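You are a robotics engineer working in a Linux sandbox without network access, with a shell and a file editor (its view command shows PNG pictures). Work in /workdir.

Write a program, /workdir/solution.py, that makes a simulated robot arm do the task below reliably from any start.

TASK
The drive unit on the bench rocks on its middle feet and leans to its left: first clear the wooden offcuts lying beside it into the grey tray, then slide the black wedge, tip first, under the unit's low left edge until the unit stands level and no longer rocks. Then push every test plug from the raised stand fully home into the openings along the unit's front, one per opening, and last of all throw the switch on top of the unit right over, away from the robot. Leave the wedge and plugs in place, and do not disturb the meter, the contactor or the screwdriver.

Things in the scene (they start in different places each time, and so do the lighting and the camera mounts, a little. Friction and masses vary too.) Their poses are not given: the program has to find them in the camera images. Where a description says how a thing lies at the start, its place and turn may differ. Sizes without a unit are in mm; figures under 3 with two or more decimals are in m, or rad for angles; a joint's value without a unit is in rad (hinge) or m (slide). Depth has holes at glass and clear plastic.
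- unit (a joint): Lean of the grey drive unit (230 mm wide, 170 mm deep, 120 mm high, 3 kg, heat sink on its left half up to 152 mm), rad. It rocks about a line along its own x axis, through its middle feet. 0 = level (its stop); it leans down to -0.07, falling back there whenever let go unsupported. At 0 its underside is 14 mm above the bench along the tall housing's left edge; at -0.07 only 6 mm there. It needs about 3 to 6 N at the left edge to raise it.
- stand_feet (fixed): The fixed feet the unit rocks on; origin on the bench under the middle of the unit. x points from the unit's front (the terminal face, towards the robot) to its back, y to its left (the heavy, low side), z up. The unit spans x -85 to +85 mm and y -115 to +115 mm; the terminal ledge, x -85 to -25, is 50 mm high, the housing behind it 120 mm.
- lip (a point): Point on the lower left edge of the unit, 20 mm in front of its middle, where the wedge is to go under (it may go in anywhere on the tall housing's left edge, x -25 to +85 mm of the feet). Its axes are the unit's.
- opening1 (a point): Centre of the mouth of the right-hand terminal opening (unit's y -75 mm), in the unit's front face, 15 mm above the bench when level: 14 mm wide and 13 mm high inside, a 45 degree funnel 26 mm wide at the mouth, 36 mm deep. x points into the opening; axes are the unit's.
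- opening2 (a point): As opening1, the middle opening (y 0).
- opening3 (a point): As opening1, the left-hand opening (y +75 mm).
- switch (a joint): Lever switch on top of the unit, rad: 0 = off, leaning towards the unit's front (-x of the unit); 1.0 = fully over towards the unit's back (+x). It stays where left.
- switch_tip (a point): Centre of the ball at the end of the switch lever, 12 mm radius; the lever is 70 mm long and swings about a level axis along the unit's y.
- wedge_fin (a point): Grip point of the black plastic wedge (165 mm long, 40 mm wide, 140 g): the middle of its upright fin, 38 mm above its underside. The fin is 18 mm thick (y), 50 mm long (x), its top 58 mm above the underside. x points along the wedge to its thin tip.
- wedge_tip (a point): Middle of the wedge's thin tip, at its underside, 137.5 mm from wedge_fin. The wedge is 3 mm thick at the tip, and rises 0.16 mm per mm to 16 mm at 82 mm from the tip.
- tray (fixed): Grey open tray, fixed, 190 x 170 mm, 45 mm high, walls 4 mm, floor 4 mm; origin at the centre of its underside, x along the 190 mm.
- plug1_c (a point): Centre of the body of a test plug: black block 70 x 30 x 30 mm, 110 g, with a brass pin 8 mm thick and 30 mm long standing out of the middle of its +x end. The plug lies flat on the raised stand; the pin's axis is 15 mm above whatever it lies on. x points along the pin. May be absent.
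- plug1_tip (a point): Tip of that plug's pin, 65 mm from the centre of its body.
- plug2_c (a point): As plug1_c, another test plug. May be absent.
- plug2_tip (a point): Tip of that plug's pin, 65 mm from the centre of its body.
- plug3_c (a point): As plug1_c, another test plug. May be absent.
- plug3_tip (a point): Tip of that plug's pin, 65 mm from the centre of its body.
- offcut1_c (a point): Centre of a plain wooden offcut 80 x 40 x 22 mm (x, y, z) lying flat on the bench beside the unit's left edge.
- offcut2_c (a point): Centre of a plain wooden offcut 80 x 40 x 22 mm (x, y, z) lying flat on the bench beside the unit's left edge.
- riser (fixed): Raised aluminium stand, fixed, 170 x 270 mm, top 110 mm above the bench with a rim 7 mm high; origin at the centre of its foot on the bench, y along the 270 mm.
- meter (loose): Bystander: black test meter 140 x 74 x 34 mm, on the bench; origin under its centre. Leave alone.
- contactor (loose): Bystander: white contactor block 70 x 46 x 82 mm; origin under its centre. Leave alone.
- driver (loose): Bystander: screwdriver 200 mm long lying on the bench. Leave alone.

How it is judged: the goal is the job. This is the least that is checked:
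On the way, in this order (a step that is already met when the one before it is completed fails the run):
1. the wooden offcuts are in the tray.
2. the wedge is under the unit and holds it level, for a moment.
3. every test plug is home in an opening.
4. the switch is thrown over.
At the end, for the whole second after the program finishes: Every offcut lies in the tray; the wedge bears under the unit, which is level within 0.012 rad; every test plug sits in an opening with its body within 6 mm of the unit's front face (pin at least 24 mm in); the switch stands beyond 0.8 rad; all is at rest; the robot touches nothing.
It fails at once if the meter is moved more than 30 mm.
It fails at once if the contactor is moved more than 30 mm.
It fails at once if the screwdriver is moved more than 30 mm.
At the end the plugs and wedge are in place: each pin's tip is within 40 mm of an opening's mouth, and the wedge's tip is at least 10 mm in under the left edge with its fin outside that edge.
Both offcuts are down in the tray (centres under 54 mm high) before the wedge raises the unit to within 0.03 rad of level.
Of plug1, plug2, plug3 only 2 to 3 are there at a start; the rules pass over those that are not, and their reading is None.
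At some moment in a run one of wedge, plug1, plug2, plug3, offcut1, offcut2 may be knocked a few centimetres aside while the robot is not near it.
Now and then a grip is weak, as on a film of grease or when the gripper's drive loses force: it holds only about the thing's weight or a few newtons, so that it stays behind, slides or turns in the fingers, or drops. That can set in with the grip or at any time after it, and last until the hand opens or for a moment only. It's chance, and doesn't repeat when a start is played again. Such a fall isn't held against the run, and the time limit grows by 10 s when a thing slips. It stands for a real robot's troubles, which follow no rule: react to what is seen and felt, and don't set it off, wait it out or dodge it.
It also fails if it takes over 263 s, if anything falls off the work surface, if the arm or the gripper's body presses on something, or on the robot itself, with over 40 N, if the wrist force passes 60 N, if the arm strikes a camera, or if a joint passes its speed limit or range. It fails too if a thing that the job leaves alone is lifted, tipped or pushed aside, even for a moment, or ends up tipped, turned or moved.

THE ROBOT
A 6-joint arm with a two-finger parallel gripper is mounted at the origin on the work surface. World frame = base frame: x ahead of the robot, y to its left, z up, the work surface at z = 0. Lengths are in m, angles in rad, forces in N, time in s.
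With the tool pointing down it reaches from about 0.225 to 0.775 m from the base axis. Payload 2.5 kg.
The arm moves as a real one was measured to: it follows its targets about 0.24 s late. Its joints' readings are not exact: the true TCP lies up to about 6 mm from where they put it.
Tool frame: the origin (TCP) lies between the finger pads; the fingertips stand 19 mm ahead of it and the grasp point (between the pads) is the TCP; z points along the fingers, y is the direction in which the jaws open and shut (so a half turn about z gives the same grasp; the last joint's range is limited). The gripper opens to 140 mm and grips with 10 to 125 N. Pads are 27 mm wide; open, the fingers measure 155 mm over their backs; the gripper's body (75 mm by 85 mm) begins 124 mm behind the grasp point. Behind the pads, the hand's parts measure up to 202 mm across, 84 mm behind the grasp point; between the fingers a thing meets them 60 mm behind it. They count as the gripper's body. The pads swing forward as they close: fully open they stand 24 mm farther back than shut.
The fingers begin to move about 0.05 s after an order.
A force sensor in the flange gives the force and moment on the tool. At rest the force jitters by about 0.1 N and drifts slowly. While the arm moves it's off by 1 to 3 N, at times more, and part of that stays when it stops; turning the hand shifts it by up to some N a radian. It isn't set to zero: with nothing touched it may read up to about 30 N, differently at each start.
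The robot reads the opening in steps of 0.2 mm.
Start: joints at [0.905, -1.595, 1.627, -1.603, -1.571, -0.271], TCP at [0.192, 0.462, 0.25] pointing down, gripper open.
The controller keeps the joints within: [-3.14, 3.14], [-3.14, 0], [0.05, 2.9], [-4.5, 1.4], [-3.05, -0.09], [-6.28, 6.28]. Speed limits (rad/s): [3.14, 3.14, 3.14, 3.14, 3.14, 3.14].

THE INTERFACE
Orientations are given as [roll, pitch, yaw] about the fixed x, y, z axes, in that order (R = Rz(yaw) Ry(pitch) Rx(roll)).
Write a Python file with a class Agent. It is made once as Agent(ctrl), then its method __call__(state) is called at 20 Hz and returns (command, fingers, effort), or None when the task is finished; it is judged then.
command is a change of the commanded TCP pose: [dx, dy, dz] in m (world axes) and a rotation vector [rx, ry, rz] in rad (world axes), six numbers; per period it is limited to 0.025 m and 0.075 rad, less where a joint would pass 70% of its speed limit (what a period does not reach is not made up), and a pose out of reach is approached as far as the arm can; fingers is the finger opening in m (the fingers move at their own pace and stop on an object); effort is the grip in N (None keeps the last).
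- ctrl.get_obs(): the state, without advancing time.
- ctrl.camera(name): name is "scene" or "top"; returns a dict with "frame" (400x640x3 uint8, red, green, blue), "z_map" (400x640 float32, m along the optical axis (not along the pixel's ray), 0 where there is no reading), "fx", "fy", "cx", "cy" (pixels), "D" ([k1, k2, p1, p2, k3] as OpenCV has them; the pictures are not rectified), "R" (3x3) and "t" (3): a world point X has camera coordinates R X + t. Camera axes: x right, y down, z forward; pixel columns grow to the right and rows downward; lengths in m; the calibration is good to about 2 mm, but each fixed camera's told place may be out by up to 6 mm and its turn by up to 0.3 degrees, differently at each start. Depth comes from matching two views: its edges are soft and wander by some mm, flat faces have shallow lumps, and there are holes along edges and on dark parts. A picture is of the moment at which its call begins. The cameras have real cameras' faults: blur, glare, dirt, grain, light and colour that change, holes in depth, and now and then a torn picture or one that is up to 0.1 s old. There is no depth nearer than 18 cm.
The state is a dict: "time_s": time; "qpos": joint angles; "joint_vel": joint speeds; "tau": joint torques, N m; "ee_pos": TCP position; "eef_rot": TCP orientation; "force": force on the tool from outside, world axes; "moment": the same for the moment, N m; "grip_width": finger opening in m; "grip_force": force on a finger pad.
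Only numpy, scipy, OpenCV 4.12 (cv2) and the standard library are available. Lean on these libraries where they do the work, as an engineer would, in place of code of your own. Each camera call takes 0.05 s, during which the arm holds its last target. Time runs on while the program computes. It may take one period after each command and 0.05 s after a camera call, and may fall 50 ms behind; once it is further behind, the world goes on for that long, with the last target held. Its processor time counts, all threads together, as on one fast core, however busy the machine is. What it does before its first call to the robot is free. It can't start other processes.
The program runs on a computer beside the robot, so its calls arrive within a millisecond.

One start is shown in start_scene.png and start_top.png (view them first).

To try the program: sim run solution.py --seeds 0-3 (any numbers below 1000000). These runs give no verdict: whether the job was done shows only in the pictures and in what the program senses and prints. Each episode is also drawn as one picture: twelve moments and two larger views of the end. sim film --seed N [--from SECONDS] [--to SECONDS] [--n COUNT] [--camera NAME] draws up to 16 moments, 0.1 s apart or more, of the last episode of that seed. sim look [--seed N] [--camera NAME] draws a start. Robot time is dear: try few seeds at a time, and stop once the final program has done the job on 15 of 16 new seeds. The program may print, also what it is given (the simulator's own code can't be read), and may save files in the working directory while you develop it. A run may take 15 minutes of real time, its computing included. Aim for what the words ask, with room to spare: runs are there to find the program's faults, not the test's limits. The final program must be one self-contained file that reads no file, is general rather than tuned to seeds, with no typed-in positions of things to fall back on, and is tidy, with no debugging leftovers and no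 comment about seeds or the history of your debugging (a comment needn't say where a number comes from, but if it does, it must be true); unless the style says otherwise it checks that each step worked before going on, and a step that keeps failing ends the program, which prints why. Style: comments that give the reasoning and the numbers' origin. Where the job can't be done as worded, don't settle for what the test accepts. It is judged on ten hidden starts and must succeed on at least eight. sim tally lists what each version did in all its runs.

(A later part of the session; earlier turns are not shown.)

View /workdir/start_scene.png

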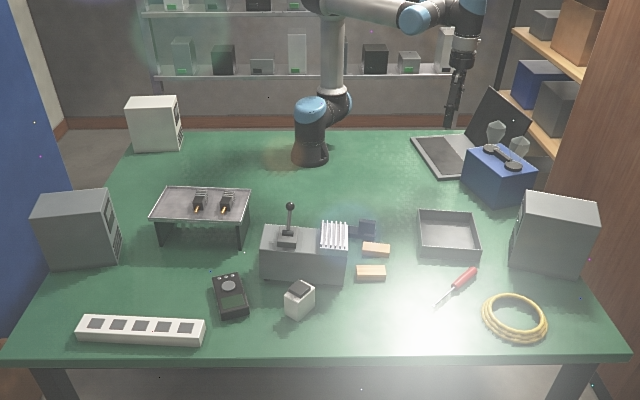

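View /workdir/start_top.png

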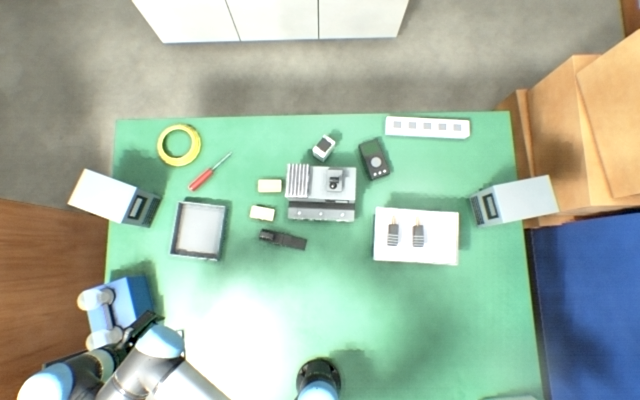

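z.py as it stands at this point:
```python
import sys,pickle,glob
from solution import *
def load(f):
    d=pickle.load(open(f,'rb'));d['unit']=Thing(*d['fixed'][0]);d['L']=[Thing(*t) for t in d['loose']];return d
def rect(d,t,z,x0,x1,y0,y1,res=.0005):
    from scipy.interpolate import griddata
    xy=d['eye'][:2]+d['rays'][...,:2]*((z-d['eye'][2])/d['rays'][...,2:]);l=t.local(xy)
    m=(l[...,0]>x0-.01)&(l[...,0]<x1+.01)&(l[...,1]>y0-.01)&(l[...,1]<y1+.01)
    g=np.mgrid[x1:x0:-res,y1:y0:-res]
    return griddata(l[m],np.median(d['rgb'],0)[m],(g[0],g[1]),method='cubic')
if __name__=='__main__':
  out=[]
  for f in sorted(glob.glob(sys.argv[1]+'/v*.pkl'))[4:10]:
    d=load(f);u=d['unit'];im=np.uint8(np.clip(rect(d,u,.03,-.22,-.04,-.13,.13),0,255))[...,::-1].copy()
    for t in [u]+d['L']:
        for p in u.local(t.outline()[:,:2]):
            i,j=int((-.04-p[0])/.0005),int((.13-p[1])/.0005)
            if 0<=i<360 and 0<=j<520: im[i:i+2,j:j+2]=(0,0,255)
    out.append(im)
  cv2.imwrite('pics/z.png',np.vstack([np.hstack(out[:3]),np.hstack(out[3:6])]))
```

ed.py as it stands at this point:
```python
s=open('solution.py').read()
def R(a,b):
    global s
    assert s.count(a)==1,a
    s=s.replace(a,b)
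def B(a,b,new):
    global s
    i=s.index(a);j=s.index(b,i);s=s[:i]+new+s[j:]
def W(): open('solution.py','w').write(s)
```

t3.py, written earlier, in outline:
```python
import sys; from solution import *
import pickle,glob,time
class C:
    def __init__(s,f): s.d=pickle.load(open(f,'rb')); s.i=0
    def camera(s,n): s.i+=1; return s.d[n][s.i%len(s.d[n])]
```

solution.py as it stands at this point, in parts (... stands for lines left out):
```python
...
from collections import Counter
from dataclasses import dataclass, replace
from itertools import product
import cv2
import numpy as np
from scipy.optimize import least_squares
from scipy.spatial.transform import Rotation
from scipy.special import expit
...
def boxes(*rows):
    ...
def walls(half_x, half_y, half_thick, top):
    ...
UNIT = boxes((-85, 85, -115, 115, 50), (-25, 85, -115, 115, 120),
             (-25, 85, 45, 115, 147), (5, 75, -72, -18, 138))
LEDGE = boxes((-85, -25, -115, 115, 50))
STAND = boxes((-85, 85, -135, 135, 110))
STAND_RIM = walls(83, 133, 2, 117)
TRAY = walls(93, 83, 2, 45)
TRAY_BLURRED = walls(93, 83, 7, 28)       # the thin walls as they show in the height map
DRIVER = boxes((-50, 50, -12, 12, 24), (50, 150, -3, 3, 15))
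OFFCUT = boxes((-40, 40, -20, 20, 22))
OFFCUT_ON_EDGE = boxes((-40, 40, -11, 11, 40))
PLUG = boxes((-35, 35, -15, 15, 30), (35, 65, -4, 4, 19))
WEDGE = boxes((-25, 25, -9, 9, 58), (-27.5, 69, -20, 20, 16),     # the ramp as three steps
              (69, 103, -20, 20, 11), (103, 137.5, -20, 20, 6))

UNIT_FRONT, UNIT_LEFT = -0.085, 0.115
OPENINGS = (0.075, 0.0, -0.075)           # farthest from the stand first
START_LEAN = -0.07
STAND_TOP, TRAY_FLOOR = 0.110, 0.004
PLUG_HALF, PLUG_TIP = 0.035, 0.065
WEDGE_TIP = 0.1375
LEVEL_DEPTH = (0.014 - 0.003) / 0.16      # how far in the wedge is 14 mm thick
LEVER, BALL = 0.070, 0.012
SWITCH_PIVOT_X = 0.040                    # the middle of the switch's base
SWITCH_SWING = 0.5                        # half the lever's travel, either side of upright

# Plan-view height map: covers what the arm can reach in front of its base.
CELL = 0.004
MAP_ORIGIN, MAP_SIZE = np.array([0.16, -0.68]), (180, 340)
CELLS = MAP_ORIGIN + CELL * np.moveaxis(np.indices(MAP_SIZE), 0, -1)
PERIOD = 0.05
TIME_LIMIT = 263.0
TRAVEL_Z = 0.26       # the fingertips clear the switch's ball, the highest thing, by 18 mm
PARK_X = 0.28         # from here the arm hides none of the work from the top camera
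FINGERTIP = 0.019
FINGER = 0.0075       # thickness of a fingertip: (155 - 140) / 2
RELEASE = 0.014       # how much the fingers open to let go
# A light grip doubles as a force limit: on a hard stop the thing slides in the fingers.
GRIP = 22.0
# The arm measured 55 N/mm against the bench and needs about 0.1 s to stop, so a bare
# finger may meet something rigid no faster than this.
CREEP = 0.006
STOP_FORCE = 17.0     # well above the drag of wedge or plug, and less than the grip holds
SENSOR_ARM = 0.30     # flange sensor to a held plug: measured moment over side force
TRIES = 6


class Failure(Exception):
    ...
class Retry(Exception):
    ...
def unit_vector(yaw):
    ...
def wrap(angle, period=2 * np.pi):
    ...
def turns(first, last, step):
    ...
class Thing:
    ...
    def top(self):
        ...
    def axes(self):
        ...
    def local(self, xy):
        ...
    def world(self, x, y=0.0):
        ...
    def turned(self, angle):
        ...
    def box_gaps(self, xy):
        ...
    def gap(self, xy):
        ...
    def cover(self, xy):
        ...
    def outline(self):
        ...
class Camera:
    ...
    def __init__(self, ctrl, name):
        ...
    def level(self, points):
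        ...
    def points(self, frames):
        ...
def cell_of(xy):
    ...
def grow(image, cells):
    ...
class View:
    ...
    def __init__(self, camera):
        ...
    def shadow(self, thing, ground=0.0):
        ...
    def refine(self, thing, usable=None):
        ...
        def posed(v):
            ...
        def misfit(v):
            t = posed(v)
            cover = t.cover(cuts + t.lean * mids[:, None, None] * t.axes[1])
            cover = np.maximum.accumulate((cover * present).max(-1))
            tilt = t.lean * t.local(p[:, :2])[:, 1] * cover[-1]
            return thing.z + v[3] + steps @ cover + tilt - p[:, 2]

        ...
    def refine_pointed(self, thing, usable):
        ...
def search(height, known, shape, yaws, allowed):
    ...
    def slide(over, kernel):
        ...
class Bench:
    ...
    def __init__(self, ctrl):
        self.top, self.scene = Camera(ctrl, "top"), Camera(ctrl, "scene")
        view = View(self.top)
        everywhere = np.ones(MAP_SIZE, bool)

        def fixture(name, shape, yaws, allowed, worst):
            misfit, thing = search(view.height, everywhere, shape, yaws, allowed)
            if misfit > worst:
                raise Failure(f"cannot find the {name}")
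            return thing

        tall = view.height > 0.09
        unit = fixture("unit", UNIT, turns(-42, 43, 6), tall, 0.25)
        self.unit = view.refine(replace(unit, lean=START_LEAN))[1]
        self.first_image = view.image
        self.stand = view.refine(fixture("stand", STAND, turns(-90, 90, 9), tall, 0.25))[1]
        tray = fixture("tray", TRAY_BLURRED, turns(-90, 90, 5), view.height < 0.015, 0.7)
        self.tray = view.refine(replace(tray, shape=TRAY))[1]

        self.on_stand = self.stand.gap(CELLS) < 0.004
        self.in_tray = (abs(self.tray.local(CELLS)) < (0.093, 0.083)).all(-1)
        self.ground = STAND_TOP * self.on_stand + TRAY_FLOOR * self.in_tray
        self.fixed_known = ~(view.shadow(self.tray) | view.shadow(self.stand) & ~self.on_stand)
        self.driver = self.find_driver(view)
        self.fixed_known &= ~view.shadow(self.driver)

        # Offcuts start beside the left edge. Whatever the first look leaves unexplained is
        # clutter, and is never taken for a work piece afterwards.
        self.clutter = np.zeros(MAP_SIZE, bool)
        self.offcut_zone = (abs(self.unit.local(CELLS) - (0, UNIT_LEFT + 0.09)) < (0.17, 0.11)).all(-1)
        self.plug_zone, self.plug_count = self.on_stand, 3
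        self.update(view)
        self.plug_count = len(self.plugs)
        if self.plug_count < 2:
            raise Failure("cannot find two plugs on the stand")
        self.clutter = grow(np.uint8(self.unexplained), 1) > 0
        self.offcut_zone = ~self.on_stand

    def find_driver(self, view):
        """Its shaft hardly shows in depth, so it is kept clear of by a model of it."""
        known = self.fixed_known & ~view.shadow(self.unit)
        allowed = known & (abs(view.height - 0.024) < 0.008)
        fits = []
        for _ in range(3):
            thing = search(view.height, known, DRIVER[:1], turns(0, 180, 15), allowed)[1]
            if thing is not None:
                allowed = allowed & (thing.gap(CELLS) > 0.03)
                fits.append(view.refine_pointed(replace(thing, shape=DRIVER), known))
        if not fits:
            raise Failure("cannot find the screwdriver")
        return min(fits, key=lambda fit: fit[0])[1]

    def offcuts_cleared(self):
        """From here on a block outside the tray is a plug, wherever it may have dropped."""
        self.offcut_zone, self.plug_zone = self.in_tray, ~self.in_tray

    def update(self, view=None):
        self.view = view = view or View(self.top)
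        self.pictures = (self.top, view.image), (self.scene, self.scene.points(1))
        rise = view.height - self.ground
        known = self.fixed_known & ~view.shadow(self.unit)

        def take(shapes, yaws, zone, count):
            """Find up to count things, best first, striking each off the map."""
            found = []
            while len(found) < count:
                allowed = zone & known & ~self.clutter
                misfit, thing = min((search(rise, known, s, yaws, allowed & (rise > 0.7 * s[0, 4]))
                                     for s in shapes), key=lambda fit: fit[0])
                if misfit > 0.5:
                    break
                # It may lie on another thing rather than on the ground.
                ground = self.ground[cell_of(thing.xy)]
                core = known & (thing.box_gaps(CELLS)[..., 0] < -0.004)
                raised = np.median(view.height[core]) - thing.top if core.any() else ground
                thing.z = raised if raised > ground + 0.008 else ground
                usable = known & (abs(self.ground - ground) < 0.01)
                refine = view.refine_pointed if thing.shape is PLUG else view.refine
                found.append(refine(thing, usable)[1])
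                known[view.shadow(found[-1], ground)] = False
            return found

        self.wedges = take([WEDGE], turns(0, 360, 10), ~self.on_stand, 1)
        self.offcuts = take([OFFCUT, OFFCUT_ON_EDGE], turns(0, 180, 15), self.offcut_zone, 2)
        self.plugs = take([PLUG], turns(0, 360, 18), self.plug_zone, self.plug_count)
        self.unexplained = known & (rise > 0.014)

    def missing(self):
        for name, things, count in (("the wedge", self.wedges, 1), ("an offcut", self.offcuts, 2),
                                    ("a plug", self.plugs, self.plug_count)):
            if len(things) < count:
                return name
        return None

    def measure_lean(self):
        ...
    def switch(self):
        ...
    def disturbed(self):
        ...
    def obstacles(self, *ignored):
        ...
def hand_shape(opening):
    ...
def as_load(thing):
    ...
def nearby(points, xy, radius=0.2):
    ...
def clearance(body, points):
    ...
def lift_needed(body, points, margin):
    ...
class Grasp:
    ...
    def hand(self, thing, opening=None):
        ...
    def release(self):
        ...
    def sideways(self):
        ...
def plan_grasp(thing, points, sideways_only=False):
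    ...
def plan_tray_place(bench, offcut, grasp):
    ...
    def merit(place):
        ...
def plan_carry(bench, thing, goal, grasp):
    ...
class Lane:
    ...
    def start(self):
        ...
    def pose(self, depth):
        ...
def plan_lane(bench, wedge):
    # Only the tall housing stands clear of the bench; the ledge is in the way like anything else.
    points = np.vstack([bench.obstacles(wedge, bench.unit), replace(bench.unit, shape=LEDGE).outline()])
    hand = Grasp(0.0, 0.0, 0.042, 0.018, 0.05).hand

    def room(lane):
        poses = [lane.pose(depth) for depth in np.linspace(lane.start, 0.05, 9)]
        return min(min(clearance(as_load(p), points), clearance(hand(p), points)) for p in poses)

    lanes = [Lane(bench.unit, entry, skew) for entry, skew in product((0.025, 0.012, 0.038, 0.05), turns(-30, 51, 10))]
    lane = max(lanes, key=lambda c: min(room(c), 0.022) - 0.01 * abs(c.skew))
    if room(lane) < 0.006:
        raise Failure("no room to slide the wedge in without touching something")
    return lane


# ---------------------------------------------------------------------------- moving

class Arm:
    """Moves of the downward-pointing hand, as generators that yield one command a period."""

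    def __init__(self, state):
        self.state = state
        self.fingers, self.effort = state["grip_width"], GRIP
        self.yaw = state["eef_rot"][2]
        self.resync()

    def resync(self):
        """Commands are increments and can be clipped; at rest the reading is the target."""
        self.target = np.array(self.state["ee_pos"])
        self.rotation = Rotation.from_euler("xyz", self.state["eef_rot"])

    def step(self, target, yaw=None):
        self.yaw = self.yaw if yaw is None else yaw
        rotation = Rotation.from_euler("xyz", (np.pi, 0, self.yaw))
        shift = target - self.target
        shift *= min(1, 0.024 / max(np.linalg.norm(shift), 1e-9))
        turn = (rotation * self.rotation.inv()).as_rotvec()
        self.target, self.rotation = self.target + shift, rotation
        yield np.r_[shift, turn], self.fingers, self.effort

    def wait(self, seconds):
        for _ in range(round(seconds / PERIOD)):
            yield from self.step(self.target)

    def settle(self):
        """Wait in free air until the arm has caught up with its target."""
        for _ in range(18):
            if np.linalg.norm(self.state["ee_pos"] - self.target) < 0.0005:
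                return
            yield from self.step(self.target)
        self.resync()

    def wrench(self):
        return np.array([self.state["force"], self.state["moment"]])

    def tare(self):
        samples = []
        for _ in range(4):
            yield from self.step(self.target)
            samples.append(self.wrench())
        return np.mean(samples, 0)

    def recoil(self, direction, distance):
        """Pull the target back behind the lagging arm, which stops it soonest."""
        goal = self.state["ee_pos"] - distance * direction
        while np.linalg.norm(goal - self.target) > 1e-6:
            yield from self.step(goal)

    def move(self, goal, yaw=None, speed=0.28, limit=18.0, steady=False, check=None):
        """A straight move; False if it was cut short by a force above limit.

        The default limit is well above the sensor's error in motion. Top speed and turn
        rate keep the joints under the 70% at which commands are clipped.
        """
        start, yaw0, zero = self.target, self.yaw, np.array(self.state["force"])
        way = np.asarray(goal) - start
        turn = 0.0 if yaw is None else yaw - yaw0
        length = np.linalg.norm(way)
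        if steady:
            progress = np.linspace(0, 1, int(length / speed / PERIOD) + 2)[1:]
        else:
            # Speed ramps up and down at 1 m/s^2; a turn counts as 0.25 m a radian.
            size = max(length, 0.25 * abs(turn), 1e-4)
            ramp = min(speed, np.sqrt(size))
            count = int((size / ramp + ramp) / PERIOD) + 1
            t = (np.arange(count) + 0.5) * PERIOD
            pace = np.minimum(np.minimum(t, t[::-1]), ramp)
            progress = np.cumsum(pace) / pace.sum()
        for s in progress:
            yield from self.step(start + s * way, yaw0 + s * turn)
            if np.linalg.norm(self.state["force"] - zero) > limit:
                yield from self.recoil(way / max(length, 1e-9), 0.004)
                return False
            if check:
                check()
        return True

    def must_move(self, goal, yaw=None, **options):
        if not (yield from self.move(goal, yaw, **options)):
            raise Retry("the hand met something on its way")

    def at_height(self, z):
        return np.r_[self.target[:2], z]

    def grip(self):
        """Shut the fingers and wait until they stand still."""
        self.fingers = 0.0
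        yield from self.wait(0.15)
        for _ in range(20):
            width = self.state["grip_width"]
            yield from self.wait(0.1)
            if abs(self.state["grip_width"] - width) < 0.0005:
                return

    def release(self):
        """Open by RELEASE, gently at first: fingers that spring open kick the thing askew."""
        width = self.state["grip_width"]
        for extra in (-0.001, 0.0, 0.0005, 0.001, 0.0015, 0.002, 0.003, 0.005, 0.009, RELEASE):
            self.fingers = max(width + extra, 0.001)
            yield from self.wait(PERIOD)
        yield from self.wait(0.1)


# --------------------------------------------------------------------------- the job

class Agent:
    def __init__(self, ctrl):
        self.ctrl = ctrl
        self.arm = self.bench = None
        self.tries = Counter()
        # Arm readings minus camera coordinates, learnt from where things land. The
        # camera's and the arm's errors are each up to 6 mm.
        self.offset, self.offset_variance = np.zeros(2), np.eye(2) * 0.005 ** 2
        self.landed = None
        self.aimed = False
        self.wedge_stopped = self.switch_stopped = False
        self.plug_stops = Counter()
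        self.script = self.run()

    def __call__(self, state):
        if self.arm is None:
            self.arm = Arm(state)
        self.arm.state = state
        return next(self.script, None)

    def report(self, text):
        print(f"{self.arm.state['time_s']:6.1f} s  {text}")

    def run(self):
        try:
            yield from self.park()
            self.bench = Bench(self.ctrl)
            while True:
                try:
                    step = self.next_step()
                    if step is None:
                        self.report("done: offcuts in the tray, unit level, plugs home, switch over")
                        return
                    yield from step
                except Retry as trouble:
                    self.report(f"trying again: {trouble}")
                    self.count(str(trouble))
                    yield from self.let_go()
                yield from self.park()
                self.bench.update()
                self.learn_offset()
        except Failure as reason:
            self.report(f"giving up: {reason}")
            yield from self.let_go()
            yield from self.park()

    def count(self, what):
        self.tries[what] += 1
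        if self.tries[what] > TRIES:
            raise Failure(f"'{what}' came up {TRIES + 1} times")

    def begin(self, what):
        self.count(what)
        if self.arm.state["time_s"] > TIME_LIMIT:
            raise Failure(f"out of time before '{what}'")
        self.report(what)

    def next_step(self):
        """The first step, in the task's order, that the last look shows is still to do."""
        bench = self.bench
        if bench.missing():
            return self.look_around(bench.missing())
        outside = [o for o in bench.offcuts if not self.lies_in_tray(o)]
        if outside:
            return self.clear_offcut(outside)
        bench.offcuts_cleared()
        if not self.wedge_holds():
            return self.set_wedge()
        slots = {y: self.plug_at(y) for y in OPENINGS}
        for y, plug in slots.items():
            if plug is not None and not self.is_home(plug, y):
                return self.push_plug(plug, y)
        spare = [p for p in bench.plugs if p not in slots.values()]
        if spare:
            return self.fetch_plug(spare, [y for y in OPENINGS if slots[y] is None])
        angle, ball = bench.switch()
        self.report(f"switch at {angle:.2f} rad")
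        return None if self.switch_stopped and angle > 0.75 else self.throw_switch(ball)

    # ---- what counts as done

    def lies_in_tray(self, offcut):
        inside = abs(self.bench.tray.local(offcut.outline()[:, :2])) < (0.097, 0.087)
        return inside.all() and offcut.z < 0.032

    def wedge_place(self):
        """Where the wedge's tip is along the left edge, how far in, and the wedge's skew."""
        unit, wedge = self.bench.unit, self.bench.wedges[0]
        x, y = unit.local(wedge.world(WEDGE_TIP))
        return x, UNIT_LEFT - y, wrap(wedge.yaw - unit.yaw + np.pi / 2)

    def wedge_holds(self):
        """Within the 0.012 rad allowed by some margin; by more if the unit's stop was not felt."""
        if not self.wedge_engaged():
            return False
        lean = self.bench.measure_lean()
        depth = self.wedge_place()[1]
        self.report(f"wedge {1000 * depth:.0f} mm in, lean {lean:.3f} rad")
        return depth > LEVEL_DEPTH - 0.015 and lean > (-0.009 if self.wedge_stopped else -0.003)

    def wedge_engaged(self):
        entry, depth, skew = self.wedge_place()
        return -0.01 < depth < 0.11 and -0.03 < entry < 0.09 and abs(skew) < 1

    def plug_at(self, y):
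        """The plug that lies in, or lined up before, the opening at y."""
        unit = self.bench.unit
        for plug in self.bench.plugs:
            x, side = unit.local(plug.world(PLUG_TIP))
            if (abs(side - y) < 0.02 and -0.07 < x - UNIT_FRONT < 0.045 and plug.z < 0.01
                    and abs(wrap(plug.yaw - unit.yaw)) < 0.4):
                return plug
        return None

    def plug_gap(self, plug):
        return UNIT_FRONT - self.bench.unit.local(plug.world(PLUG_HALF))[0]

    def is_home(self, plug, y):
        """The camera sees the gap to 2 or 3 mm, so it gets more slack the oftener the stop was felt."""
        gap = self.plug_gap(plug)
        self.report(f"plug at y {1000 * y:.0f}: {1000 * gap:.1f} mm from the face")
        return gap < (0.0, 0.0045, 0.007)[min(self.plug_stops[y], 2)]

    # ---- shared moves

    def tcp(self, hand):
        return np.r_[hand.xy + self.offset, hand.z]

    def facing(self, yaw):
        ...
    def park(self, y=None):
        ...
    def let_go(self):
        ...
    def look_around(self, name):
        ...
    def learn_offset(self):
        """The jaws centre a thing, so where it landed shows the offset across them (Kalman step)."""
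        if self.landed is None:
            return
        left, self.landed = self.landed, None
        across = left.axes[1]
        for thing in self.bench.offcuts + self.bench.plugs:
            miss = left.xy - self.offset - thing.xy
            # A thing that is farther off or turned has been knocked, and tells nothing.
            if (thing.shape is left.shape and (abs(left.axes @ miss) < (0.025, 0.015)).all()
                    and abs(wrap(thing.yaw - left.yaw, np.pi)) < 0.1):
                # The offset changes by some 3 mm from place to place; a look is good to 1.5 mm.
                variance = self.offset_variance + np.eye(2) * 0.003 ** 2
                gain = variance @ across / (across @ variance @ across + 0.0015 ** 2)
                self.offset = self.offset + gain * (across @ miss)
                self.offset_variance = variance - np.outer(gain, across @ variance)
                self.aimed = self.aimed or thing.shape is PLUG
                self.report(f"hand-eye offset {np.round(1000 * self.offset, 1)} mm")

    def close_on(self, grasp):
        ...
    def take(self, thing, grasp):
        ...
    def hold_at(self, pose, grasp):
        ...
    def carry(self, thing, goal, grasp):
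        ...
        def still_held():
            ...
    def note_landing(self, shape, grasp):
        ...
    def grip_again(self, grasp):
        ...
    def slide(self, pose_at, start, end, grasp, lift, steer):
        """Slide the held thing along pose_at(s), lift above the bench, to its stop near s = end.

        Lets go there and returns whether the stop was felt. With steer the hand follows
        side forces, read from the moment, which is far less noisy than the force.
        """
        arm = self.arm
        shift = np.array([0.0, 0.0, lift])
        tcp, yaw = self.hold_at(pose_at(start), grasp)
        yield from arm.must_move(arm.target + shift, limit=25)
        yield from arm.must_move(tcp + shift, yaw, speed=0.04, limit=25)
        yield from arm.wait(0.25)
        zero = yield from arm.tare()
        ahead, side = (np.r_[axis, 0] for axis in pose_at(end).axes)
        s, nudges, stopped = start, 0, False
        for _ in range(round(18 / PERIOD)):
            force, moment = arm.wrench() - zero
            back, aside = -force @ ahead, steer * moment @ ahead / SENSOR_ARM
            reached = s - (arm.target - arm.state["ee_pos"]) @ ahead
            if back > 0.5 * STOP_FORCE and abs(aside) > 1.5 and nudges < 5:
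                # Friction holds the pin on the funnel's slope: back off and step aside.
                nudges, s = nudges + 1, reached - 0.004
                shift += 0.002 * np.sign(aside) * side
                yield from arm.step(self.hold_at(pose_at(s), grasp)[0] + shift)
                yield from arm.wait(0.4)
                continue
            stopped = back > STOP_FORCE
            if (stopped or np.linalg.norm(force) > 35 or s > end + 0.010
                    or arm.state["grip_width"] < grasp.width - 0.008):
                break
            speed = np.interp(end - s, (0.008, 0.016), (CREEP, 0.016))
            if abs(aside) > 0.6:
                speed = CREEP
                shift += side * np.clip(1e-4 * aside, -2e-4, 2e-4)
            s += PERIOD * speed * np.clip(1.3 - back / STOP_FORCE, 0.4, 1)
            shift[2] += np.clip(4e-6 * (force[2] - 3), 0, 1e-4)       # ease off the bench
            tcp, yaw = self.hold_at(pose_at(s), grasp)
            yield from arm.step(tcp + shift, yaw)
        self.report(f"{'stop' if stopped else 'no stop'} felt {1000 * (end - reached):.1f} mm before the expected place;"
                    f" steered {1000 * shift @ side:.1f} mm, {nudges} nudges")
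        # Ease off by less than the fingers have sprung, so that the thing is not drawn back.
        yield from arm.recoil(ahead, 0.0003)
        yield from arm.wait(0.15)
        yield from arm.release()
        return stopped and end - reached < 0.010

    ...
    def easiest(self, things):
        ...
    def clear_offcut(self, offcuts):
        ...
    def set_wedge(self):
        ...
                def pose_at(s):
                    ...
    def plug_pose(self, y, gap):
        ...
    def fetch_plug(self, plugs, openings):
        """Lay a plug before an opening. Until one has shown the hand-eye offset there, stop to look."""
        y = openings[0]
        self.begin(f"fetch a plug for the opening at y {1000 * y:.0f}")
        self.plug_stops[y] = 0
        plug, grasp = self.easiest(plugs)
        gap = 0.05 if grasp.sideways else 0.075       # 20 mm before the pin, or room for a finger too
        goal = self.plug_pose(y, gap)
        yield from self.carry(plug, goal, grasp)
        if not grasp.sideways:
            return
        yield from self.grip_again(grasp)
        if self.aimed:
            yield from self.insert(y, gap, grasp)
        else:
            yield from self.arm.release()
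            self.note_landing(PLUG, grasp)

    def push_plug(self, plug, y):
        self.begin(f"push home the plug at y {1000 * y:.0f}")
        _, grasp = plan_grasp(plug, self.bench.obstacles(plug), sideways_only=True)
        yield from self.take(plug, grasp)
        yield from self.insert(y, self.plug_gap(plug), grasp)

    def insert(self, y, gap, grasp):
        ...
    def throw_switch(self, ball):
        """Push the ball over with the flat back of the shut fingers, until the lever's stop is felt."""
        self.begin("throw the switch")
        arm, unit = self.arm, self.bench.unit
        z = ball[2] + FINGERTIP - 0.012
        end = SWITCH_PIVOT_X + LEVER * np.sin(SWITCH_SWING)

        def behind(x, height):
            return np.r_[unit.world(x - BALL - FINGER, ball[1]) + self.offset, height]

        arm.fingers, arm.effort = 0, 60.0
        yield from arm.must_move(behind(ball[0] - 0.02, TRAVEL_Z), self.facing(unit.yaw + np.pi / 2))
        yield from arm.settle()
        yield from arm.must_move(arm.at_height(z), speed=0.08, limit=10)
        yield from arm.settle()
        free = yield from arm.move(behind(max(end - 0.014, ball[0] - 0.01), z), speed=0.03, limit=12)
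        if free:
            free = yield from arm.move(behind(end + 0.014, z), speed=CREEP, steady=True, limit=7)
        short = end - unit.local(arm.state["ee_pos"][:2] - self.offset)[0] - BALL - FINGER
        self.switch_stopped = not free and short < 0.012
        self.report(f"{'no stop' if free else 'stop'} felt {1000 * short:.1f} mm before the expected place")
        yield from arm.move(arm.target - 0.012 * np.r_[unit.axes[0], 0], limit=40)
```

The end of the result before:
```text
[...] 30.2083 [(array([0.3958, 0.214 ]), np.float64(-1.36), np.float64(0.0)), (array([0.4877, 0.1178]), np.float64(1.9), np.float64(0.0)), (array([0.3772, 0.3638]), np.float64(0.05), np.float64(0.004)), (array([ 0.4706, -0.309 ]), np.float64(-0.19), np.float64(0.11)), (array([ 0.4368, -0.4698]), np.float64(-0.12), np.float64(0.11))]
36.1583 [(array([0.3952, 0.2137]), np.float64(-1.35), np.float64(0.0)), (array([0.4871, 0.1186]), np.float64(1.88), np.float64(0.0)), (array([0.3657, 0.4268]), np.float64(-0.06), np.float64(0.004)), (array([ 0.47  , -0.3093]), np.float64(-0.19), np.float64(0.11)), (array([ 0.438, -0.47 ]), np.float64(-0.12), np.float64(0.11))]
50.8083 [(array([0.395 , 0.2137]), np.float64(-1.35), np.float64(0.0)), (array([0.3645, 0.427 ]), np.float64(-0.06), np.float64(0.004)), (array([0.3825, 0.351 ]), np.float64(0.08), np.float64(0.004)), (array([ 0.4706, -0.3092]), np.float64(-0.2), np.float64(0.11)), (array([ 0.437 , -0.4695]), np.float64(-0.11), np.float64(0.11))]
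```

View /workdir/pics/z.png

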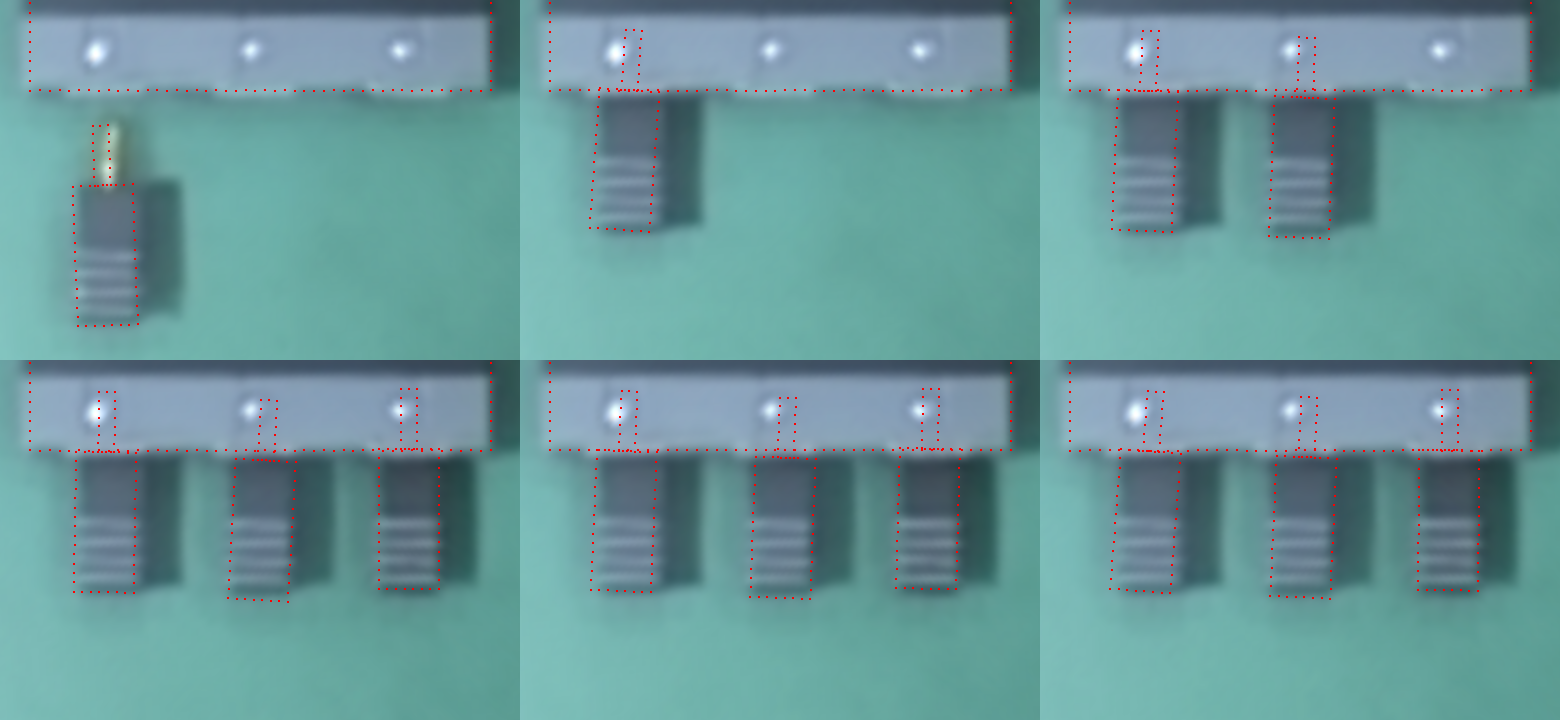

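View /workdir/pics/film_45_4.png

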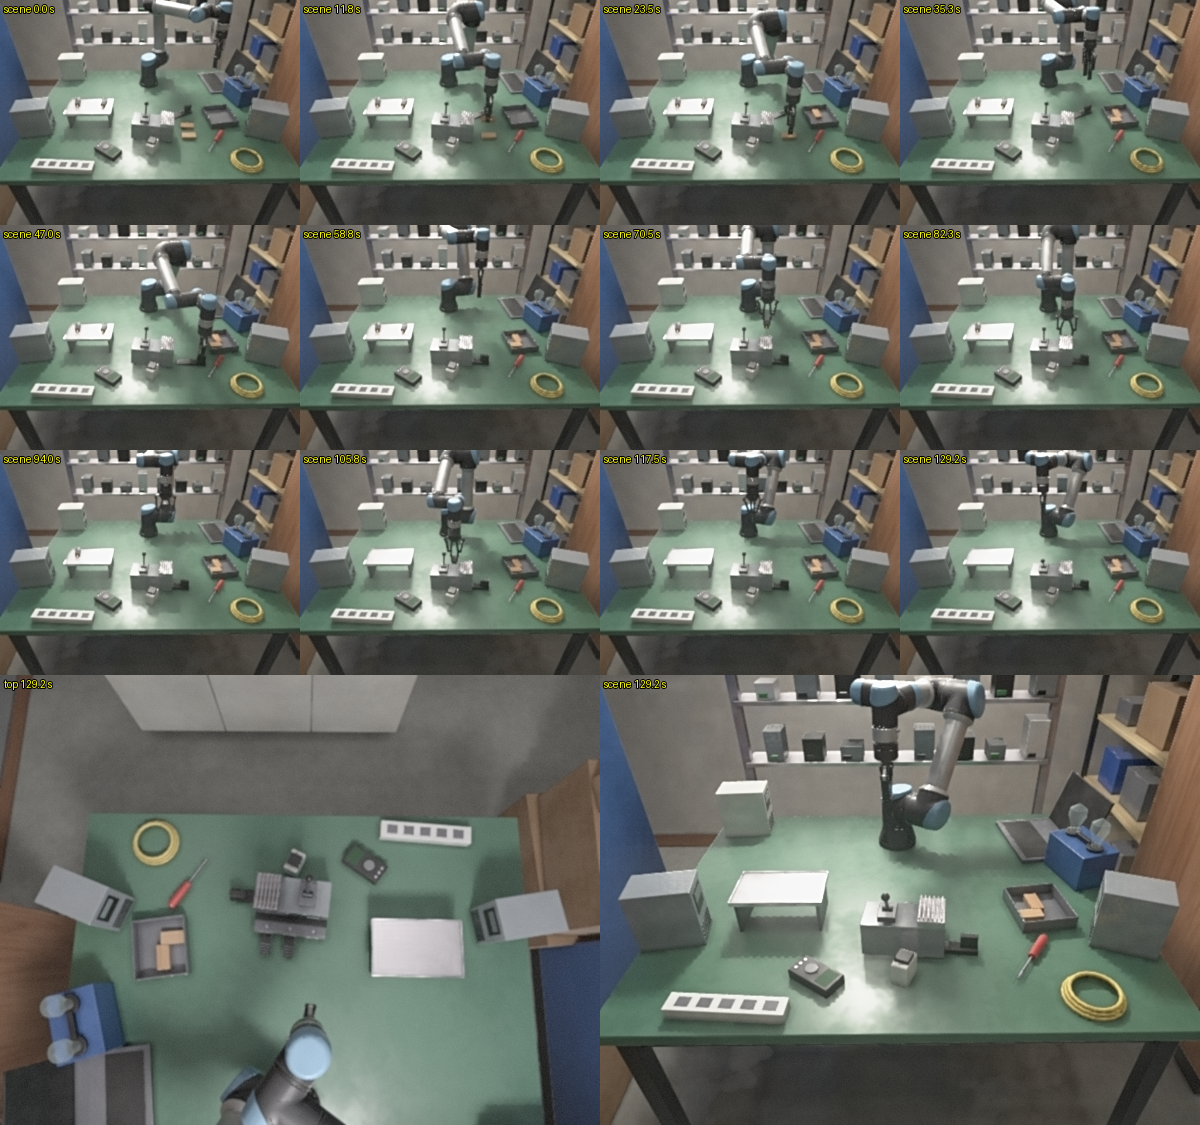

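```bash
cd /workdir; cat > t5.py <<'E'
from z import *
np.set_printoptions(precision=1,suppress=True,linewidth=200)
def polish(d,thing,others,mode):
    img=np.median(d['rgb'],0);eye=d['eye'];sl=d['rays'][...,:2]/d['rays'][...,2:]
    top=thing.shape[:,4].max()
    mids=np.unique(np.r_[thing.shape[:,4],np.arange(0.002,top,.012)])
    g0=eye[:2]+sl*(0-eye[2]);m=(abs(g0-thing.xy)<.2).all(-1);sl=sl[m];c=img[m]
    cuts=eye[:2]+sl*(mids-eye[2])[:,None,None];present=(thing.shape[:,4]>=mids[:,None])[:,None,:]
    def sh(t): return cuts+t.lean*(mids[:,None,None]-.012)*t.axes[1]
    gap=np.where(present,thing.box_gaps(sh(thing)),1).min((0,2));k=abs(gap)<.012
    for o in others:
        for z in(0,.03):k&=o.gap(eye[:2]+sl*(z-eye[2]))>.008
    cuts=cuts[:,k];c=c[k];r,g,b=c.T
    y={0:(g-r)/(g+r+1),1:(g-r)/100,2:(g-r)/np.sqrt(g+r+1)/15}[mode]
    def posed(v): return replace(thing,xy=thing.xy+v[:2],yaw=thing.yaw+v[2])
    def f(v):
        t=posed(v);s=(t.cover(sh(t))*present).max((0,2));A=np.c_[s,1-s];co=np.linalg.lstsq(A,y)[0];f.co=co;return (A@co-y)/abs(co[1]-co[0])
    fit=least_squares(f,np.zeros(3),x_scale=(.002,.002,.03),loss='soft_l1',f_scale=.2,max_nfev=12)
    return posed(fit.x),np.std(fit.fun)
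for r in sorted(glob.glob('runs/*')):
    fs=sorted(glob.glob(r+'/v*.pkl'));d=load(fs[-1]);d0=load(fs[0]);u=d['unit'];P=[t for t in d['L'] if t.shape.shape==PLUG.shape and t.z<.01]
    if not P: continue
    P.sort(key=lambda t:-t.xy[1]);print(r)
    def show(n,u,P,e=''): print('  ',n,np.array([UNIT_FRONT-u.local(p.world(.035))[0] for p in P])*1e3,np.array([wrap(u.local(p.world(.045))[1],.075) for p in P])*1e3,e)
    show('depth',u,P)
    for mode in(0,1,2):
        u2,e=polish(d0,d0['unit'],[t for t in d0['L']],mode);Q=[polish(d,replace(p,shape=PLUG[:1]),[u],mode) for p in P]
        img=np.median(d['rgb'],0).mean(-1);l=u2.local(d['eye'][:2]+d['rays'][...,:2]*((.051-d['eye'][2])/d['rays'][...,2:]));th=img-cv2.medianBlur(img.astype('f4'),5);sc=[]
        for y in OPENINGS:
            m=np.hypot(l[...,0]+.067,l[...,1]-y)<.011;w=np.where(m,th,0);w=np.maximum(w-.2*w.max(),0);sc.append((l*w[...,None]).sum((0,1))/w.sum()-[0,y])
        show(mode,u2,[q[0] for q in Q],'screws %s res %.2f %.2f'%(np.mean(sc,0)*1e3,e,Q[0][1]))
E
python3 t5.py
```

```text
runs/224752221_24970
   depth [-0.8  3.3] [-3.1 -1.3] 
   0 [-2.4  1.9] [-6.7 -7.9] screws [-66.3   0.5] res 0.23 0.17
   1 [-3.1  0.6] [-5.  -4.4] screws [-67.5   6.8] res 0.38 0.24
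   2 [-2.8  1.2] [-8.3 -7.8] screws [-66.6   2.5] res 0.21 0.14
runs/224996453_29997
   depth [3.7 5.4] [-2.1 -1.8] 
   0 [-1.6  3.2] [2.2 5.4] screws [-66.8   4.2] res 0.21 0.29
   1 [-4.2 -0.9] [-0.6  3.8] screws [-64.1   7.3] res 0.33 0.22
   2 [-2.5  1.8] [-0.4  4. ] screws [-65.7   5.5] res 0.18 0.13
runs/224996489_29994
   depth [0.8 4.6 0.8] [ 2.  -6.2 -0.5] 
   0 [-3.1  2.8 -1.3] [2.2 2.5 3.7] screws [-67.8   4.1] res 0.18 0.20
   1 [-2.1  2.  -0.8] [0.2 2.2 4.5] screws [-68.2   7.7] res 0.34 0.19
   2 [-2.8  2.8 -0.7] [0.8 1.1 2.6] screws [-68.1   5.9] res 0.19 0.11
runs/225237146_14278
   depth [-2.8  0.4] [ 5.6 -0.1] 
   0 [-1.6 -0.7] [-0.8 -5. ] screws [-63.    2.2] res 0.25 0.23
   1 [-7.5 -8.1] [3.5 5.9] screws [-65.4   1.1] res 0.24 0.22
   2 [-4.1 -3.7] [-1.  -1.1] screws [-61.5   4.1] res 0.14 0.10
runs/225237187_14276
   depth [ 2.1  1.3 -1.7] [-2.5 -0.1  2.1] 
   0 [-3.3 -0.9 -0.5] [2.1 2.1 1.7] screws [-66.8   4.1] res 0.21 0.32
   1 [-5.8 -5.6 -4.9] [-0.4  1.5  4.3] screws [-63.9   7.1] res 0.33 0.23
   2 [-4.2 -2.5 -1.9] [-0.1  1.3  1.1] screws [-65.7   5.5] res 0.18 0.13
runs/225237296_14280
   depth [ 0.6 -1.8] [-1.7 -2.3] 
   0 [-0.9 -2.9] [-3.7 -4.7] screws [-66.5   1.4] res 0.18 0.16
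   1 [ 1.5 -0.5] [-6.1 -4.5] screws [-70.   -3.1] res 0.25 0.14
   2 [-0.  -2.5] [-5.3 -3.7] screws [-67.7  -0.7] res 0.15 0.11
runs/225237299_14282
   depth [ 0.4  3.4 -0.1] [-1.  -3.6  0.4] 
   0 [-5.  -3.7 -3.5] [-3.2 -3.4 -1.1] screws [-66.3   4.9] res 0.16 0.12
   1 [-3.5 -2.1 -1.7] [3.5 1.5 4.2] screws [-66.5   8.3] res 0.30 0.22
   2 [-4.4 -3.2 -2.8] [-3.  -3.4 -1.7] screws [-67.2   7.2] res 0.18 0.16
```

```bash
cd /workdir; python3 - <<'E'
from ed import *
R("t.lean * mids[:, None, None] * t.axes[1]","t.lean * (mids[:, None, None] - UNDERSIDE) * t.axes[1]")
R("START_LEAN = -0.07\n","START_LEAN = -0.07\nUNDERSIDE = 0.014                         # when level; the unit rocks at about this height\n")
R("LEVEL_DEPTH = (0.014 - 0.003) / 0.16      # how far in the wedge is 14 mm thick","LEVEL_DEPTH = (UNDERSIDE - 0.003) / 0.16  # how far in the wedge is that thick")
R("        self.unexplained = known & (rise > 0.014)\n","""        # In the stand's shadow only what is taller than the stand can be told from its soft edge.
        towering = (view.height > STAND_TOP + 0.02) & ~self.on_stand & ~under_unit
        self.unexplained = known & (rise > 0.014) | towering
""")
R("""        known = self.fixed_known & ~view.shadow(self.unit)

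        def take""","""        under_unit = view.shadow(self.unit)
        known = self.fixed_known & ~under_unit

        def take""")
R("""        self.offcut_zone, self.plug_zone = self.in_tray, ~self.in_tray
""","""        self.offcut_zone, self.plug_zone = self.in_tray, ~self.in_tray
        self.offcuts_wanted = 0       # one that is later knocked against a wall may be hard to see
""")
R("self.plug_zone, self.plug_count = self.on_stand, 3\n","self.plug_zone, self.plug_count, self.offcuts_wanted = self.on_stand, 3, 2\n")
R('''(("the wedge", self.wedges, 1), ("an offcut", self.offcuts, 2),
''','''(("the wedge", self.wedges, 1),
                                    ("an offcut", self.offcuts, self.offcuts_wanted),
''')
B("    def lies_in_tray","    def wedge_place",'''    def lies_in_tray(self, offcut):
        """Flat on the floor with its centre inside, or wholly inside and on the other offcut."""
        flat = offcut.z <= TRAY_FLOOR
        points = offcut.xy if flat else offcut.outline()[:, :2]
        return offcut.z < 0.032 and (abs(self.bench.tray.local(points)) < (0.093, 0.083)).all()

''')
R("depth > LEVEL_DEPTH - 0.015 and lean","depth > 0.6 * LEVEL_DEPTH and lean")
B('''        """The camera sees the gap''',"    # ---- shared",'''        """The stop must have been felt; the camera, good to 2 or 3 mm, confirms which stop it was."""
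        gap = self.plug_gap(plug)
        if gap > 0.010:
            self.plug_stops[y] = 0
        self.report(f"plug at y {1000 * y:.0f}: {1000 * gap:.1f} mm from the face")
        return self.plug_stops[y] >= (1 if gap < 0.005 else 2)

''')
R("""                # The offset changes by some 3 mm from place to place; a look is good to 1.5 mm.
""","""                # The offset changes by some 3 mm from place to place. An offcut is let fall
                # into the tray, far from the unit, and so counts for less than a plug.
                noise = 0.0015 if thing.shape is PLUG else 0.004
""")
R("across + 0.0015 ** 2)","across + noise ** 2)")
R("""        shift = np.array([0.0, 0.0, lift])
""","""        arm.effort = PUSH_GRIP
        shift = np.array([0.0, 0.0, lift])
""")
R("GRIP = 22.0\n","GRIP = 22.0\nPUSH_GRIP = 32.0      # the pads were seen to hold about as much as they grip with\n")
R("""        plug, grasp = self.easiest(plugs)
""","""        # A dropped plug goes first: it may lie in the way of the others.
        plug, grasp = self.easiest([p for p in plugs if p.z < STAND_TOP / 2] or plugs)
""")
R("""        yield from self.insert(y, self.plug_gap(plug), grasp)""","""        # Unless the pin is well in, it is drawn clear of the face while the plug is lined up.
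        gap = self.plug_gap(plug)
        yield from self.insert(y, gap if gap < 0.02 else max(gap, 0.04), grasp)""")
R("short < 0.012","short < 0.018")
R("angle > 0.75","angle > 0.7")
R("""        angle, ball = bench.switch()
""","""        # The lever blurs into the ball, so that on its stop the angle reads only about 0.87.
        angle, ball = bench.switch()
""")
W()
E
cat > t6.py <<'E'
from t3 import *
for i,f in enumerate(fs):
    b=Bench(C(f));p=min(b.plugs,key=lambda t:t.xy[1]);r,g=plan_grasp(p,b.obstacles(p));cl=np.c_[CELLS[b.unexplained],b.view.height[b.unexplained]]
    w=b.wedges[0];ox=b.offcuts
    print(i,p.xy,'%.3f %.3f'%(r,clearance(g.hand(p),cl)),'%.3f'%cl[cl[:,1]<-.5,2].max(),'right opening %.3f'%min(clearance(g.hand(Thing(PLUG,b.unit.world(x,-.075),b.unit.yaw)),b.obstacles(b.unit)) for x in(-.17,-.12)), 'lane r %.3f'%np.linalg.norm(b.unit.world(.04,.277)))
E
OMP_NUM_THREADS=1 python3 t6.py
```

```text
0 [ 0.486 -0.436] 0.016 0.066 0.195 right opening 0.050 lane r 0.681
1 [ 0.446 -0.427] 0.016 0.072 0.193 right opening 0.066 lane r 0.730
2 [ 0.459 -0.436] 0.016 0.084 0.196 right opening 0.100 lane r 0.737
3 [ 0.492 -0.412] 0.016 0.096 0.195 right opening 0.026 lane r 0.742
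4 [ 0.438 -0.47 ] 0.016 0.069 0.193 right opening 0.032 lane r 0.629
5 [ 0.477 -0.482] 0.016 0.032 0.195 right opening 0.100 lane r 0.720
6 [ 0.487 -0.464] 0.016 0.042 0.195 right opening 0.093 lane r 0.644
7 [ 0.478 -0.439] 0.016 0.058 0.194 right opening 0.056 lane r 0.678
8 [ 0.538 -0.381] 0.016 0.100 0.193 right opening 0.065 lane r 0.751
9 [ 0.575 -0.304] 0.016 0.100 0.196 right opening 0.038 lane r 0.680
10 [ 0.495 -0.417] 0.016 0.094 0.194 right opening 0.085 lane r 0.750
11 [ 0.485 -0.445] 0.016 0.078 0.195 right opening 0.048 lane r 0.742
12 [ 0.439 -0.43 ] 0.016 0.075 0.194 right opening 0.029 lane r 0.677
13 [ 0.534 -0.41 ] 0.016 0.084 0.195 right opening 0.014 lane r 0.713
14 [ 0.491 -0.381] 0.016 0.100 0.194 right opening 0.100 lane r 0.741
15 [ 0.542 -0.425] 0.016 0.075 0.195 right opening 0.100 lane r 0.682
16 [ 0.418 -0.431] 0.016 0.095 0.195 right opening -0.003 lane r 0.669
17 [ 0.476 -0.348] 0.016 0.100 0.193 right opening 0.016 lane r 0.716
18 [ 0.467 -0.47 ] 0.016 0.040 0.195 right opening 0.100 lane r 0.753
19 [ 0.508 -0.451] 0.016 0.048 0.194 right opening 0.072 lane r 0.738
20 [ 0.53  -0.413] 0.016 0.096 0.195 right opening 0.047 lane r 0.663
21 [ 0.497 -0.447] 0.016 0.055 0.194 right opening 0.041 lane r 0.665
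22 [ 0.536 -0.377] 0.016 0.100 0.194 right opening 0.023 lane r 0.650
23 [ 0.443 -0.434] 0.016 0.086 0.197 right opening 0.057 lane r 0.708
24 [ 0.543 -0.415] 0.016 0.083 0.194 right opening 0.064 lane r 0.674
25 [ 0.463 -0.433] 0.016 0.078 0.195 right opening 0.011 lane r 0.671
26 [ 0.517 -0.424] 0.016 0.087 0.195 right opening 0.053 lane r 0.677
27 [ 0.465 -0.401] 0.016 0.100 0.195 right opening 0.046 lane r 0.696
28 [ 0.519 -0.43 ] 0.016 0.068 0.194 right opening 0.069 lane r 0.733
29 [ 0.456 -0.442] 0.016 0.069 0.196 right opening 0.082 lane r 0.743
30 [ 0.477 -0.444] 0.016 0.066 0.195 right opening 0.045 lane r 0.689
31 [ 0.545 -0.387] 0.016 0.100 0.195 right opening 0.071 lane r 0.699
32 [ 0.465 -0.467] 0.016 0.045 0.195 right opening 0.081 lane r 0.710
33 [ 0.471 -0.438] 0.016 0.066 0.194 right opening 0.100 lane r 0.751
```

```bash
cd /workdir; python3 - <<'E'
from ed import *
R("""        goal = self.plug_pose(y, gap)
""","""        points = self.bench.obstacles(plug)
        # Beside the stand the opened hand may need the plug set down a little to the left.
        goal = max((self.plug_pose(y + aside, gap) for aside in (0.0, 0.007, 0.014)),
                   key=lambda pose: min(clearance(grasp.hand(pose, grasp.release), points), 0.018))
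""")
W()
E
cat > inj.py <<'E'

_B=Agent
class Agent(_B):
    dropped=()
    def carry(s,thing,goal,grasp):
        kind=len(thing.shape);rng=np.random.default_rng(int(thing.xy[0]*1e5));frac=rng.uniform(.15,.9)
        g=_B.carry(s,thing,goal,grasp);held=False
        for c in g:
            held=held or s.arm.state['grip_force']>10
            if held and kind not in s.dropped and np.linalg.norm(s.arm.state['ee_pos'][:2]-goal.xy)<(1-frac)*np.linalg.norm(thing.xy-goal.xy):
                s.dropped+=(kind,);s.k=5;s.report('INJECT drop %d at %s'%(kind,s.arm.state['ee_pos'].round(3)))
            if getattr(s,'k',0)>0: s.k-=1;c=(c[0],grasp.width+.006,c[2])
            yield c
E
cat solution.py patch.py inj.py > dev_inj.py; sim run dev_inj.py --seeds 6-9 | grep -v "mm in\|from the face\|offset"
```

```text
seed 6: ran (216.28 s, 13.48 s of it while the program computed)
  peaks (forces smoothed over 0.04 s; joint_speed as a share of its limit): {'wrist_N': 36.25, 'joint_speed': 0.47}
  printed:
    runs/225566750_31556
       2.0 s  put an offcut in the tray
      13.0 s  INJECT drop 1 at [0.54  0.279 0.087]
      13.4 s  trying again: the thing slipped out
      16.7 s  put an offcut in the tray
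      23.9 s  trying again: the hand met something on its way
      26.8 s  put an offcut in the tray
      42.1 s  put an offcut in the tray
      57.1 s  set the wedge
      66.6 s  INJECT drop 4 at [0.558 0.274 0.102]
      67.4 s  trying again: the thing slipped out
      70.9 s  set the wedge
      81.0 s  trying again: the hand met something on its way
      84.7 s  set the wedge
     104.0 s  stop felt -0.4 mm before the expected place; steered 0.0 mm, 0 nudges
     107.9 s  fetch a plug for the opening at y 75
     118.5 s  INJECT drop 2 at [ 0.388 -0.256  0.185]
     118.9 s  trying again: the thing slipped out
     121.2 s  fetch a plug for the opening at y 75
     137.1 s  push home the plug at y 75
     153.0 s  stop felt -1.9 mm before the expected place; steered 1.6 mm, 0 nudges
     156.4 s  fetch a plug for the opening at y 0
     176.5 s  stop felt -1.8 mm before the expected place; steered 2.3 mm, 1 nudges
     180.0 s  fetch a plug for the opening at y -75
     198.5 s  stop felt -0.5 mm before the expected place; steered 1.2 mm, 0 nudges
     202.0 s  switch at 0.04 rad
     202.0 s  throw the switch
     211.1 s  stop felt 3.5 mm before the expected place
     213.9 s  switch at 0.88 rad
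     213.9 s  done: offcuts in the tray, unit level, plugs home, switch over
seed 7: ran (198.35 s, 11.55 s of it while the program computed)
  peaks (forces smoothed over 0.04 s; joint_speed as a share of its limit): {'wrist_N': 21.74, 'joint_speed': 0.52}
  printed:
    runs/225566823_31558
       2.0 s  put an offcut in the tray
      15.3 s  INJECT drop 1 at [0.334 0.395 0.087]
      15.7 s  trying again: the thing slipped out
      19.0 s  put an offcut in the tray
      34.2 s  set the wedge
      43.8 s  INJECT drop 4 at [0.491 0.266 0.205]
      44.2 s  trying again: the thing slipped out
      47.2 s  set the wedge
      71.7 s  stop felt -1.3 mm before the expected place; steered 0.0 mm, 0 nudges
      75.9 s  fetch a plug for the opening at y 75
      86.9 s  INJECT drop 2 at [0.449 0.072 0.162]
      87.6 s  trying again: the thing slipped out
      90.4 s  fetch a plug for the opening at y 75
     101.4 s  trying again: the hand met something on its way
     104.6 s  push home the plug at y 75
     121.9 s  stop felt -2.4 mm before the expected place; steered 2.3 mm, 1 nudges
     125.5 s  fetch a plug for the opening at y 0
     142.1 s  push home the plug at y 0
     157.5 s  stop felt 2.6 mm before the expected place; steered 0.0 mm, 0 nudges
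     161.1 s  fetch a plug for the opening at y -75
     180.0 s  stop felt -0.2 mm before the expected place; steered 0.0 mm, 0 nudges
     183.6 s  switch at 0.12 rad
     183.6 s  throw the switch
     193.0 s  stop felt 0.3 mm before the expected place
     195.9 s  switch at 0.88 rad
     195.9 s  done: offcuts in the tray, unit level, plugs home, switch over
seed 8: ran (183.52 s, 11.27 s of it while the program computed)
  peaks (forces smoothed over 0.04 s; joint_speed as a share of its limit): {'wrist_N': 32.17, 'joint_speed': 0.56}
  printed:
    runs/225566774_31560
       2.0 s  put an offcut in the tray
      13.4 s  INJECT drop 1 at [0.404 0.38  0.087]
      14.1 s  trying again: the thing slipped out
      17.4 s  put an offcut in the tray
      31.8 s  set the wedge
      40.6 s  INJECT drop 4 at [0.429 0.254 0.057]
      42.3 s  trying again: the hand met something on its way
      46.1 s  set the wedge
      65.6 s  stop felt -2.6 mm before the expected place; steered 0.0 mm, 0 nudges
      69.4 s  fetch a plug for the opening at y 75
      79.2 s  INJECT drop 2 at [ 0.391 -0.195  0.162]
      79.5 s  trying again: the thing slipped out
      81.8 s  fetch a plug for the opening at y 75
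      89.8 s  trying again: the hand met something on its way
      92.8 s  fetch a plug for the opening at y 75
     106.5 s  push home the plug at y 75
     119.5 s  stop felt -1.9 mm before the expected place; steered 0.0 mm, 0 nudges
     122.8 s  fetch a plug for the opening at y 0
     142.3 s  stop felt 0.5 mm before the expected place; steered -0.1 mm, 0 nudges
     145.7 s  fetch a plug for the opening at y -75
     165.2 s  stop felt -0.8 mm before the expected place; steered 0.0 mm, 0 nudges
     168.5 s  switch at -0.03 rad
     168.5 s  throw the switch
     178.4 s  stop felt 0.3 mm before the expected place
     181.1 s  switch at 0.88 rad
     181.1 s  done: offcuts in the tray, unit level, plugs home, switch over
seed 9: ran (153.46 s, 8.46 s of it while the program computed)
  peaks (forces smoothed over 0.04 s; joint_speed as a share of its limit): {'wrist_N': 28.46, 'joint_speed': 0.33}
  printed:
    runs/225566784_31561
       2.0 s  put an offcut in the tray
      13.7 s  INJECT drop 1 at [0.483 0.402 0.087]
      14.3 s  trying again: the thing slipped out
      17.8 s  put an offcut in the tray
      32.2 s  set the wedge
      40.9 s  INJECT drop 4 at [0.473 0.273 0.057]
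      42.3 s  trying again: the hand met something on its way
      45.9 s  set the wedge
      66.4 s  stop felt 2.6 mm before the expected place; steered 0.0 mm, 0 nudges
      70.4 s  fetch a plug for the opening at y 75
      81.3 s  INJECT drop 2 at [ 0.435 -0.082  0.162]
      81.7 s  trying again: the thing slipped out
      84.3 s  fetch a plug for the opening at y 75
      99.6 s  push home the plug at y 75
     113.6 s  stop felt -0.4 mm before the expected place; steered 3.7 mm, 1 nudges
     117.0 s  fetch a plug for the opening at y 0
     137.1 s  stop felt -0.3 mm before the expected place; steered 3.2 mm, 1 nudges
     140.5 s  switch at 0.09 rad
     140.5 s  throw the switch
     148.3 s  stop felt 9.5 mm before the expected place
     151.1 s  switch at 0.91 rad
     151.1 s  done: offcuts in the tray, unit level, plugs home, switch over
seed 6 drawn, picture: /workdir/pics/film_49_6.png
seed 7 drawn, picture: /workdir/pics/film_49_7.png
seed 8 drawn, picture: /workdir/pics/film_49_8.png
seed 9 drawn, picture: /workdir/pics/film_49_9.png
4 run
```

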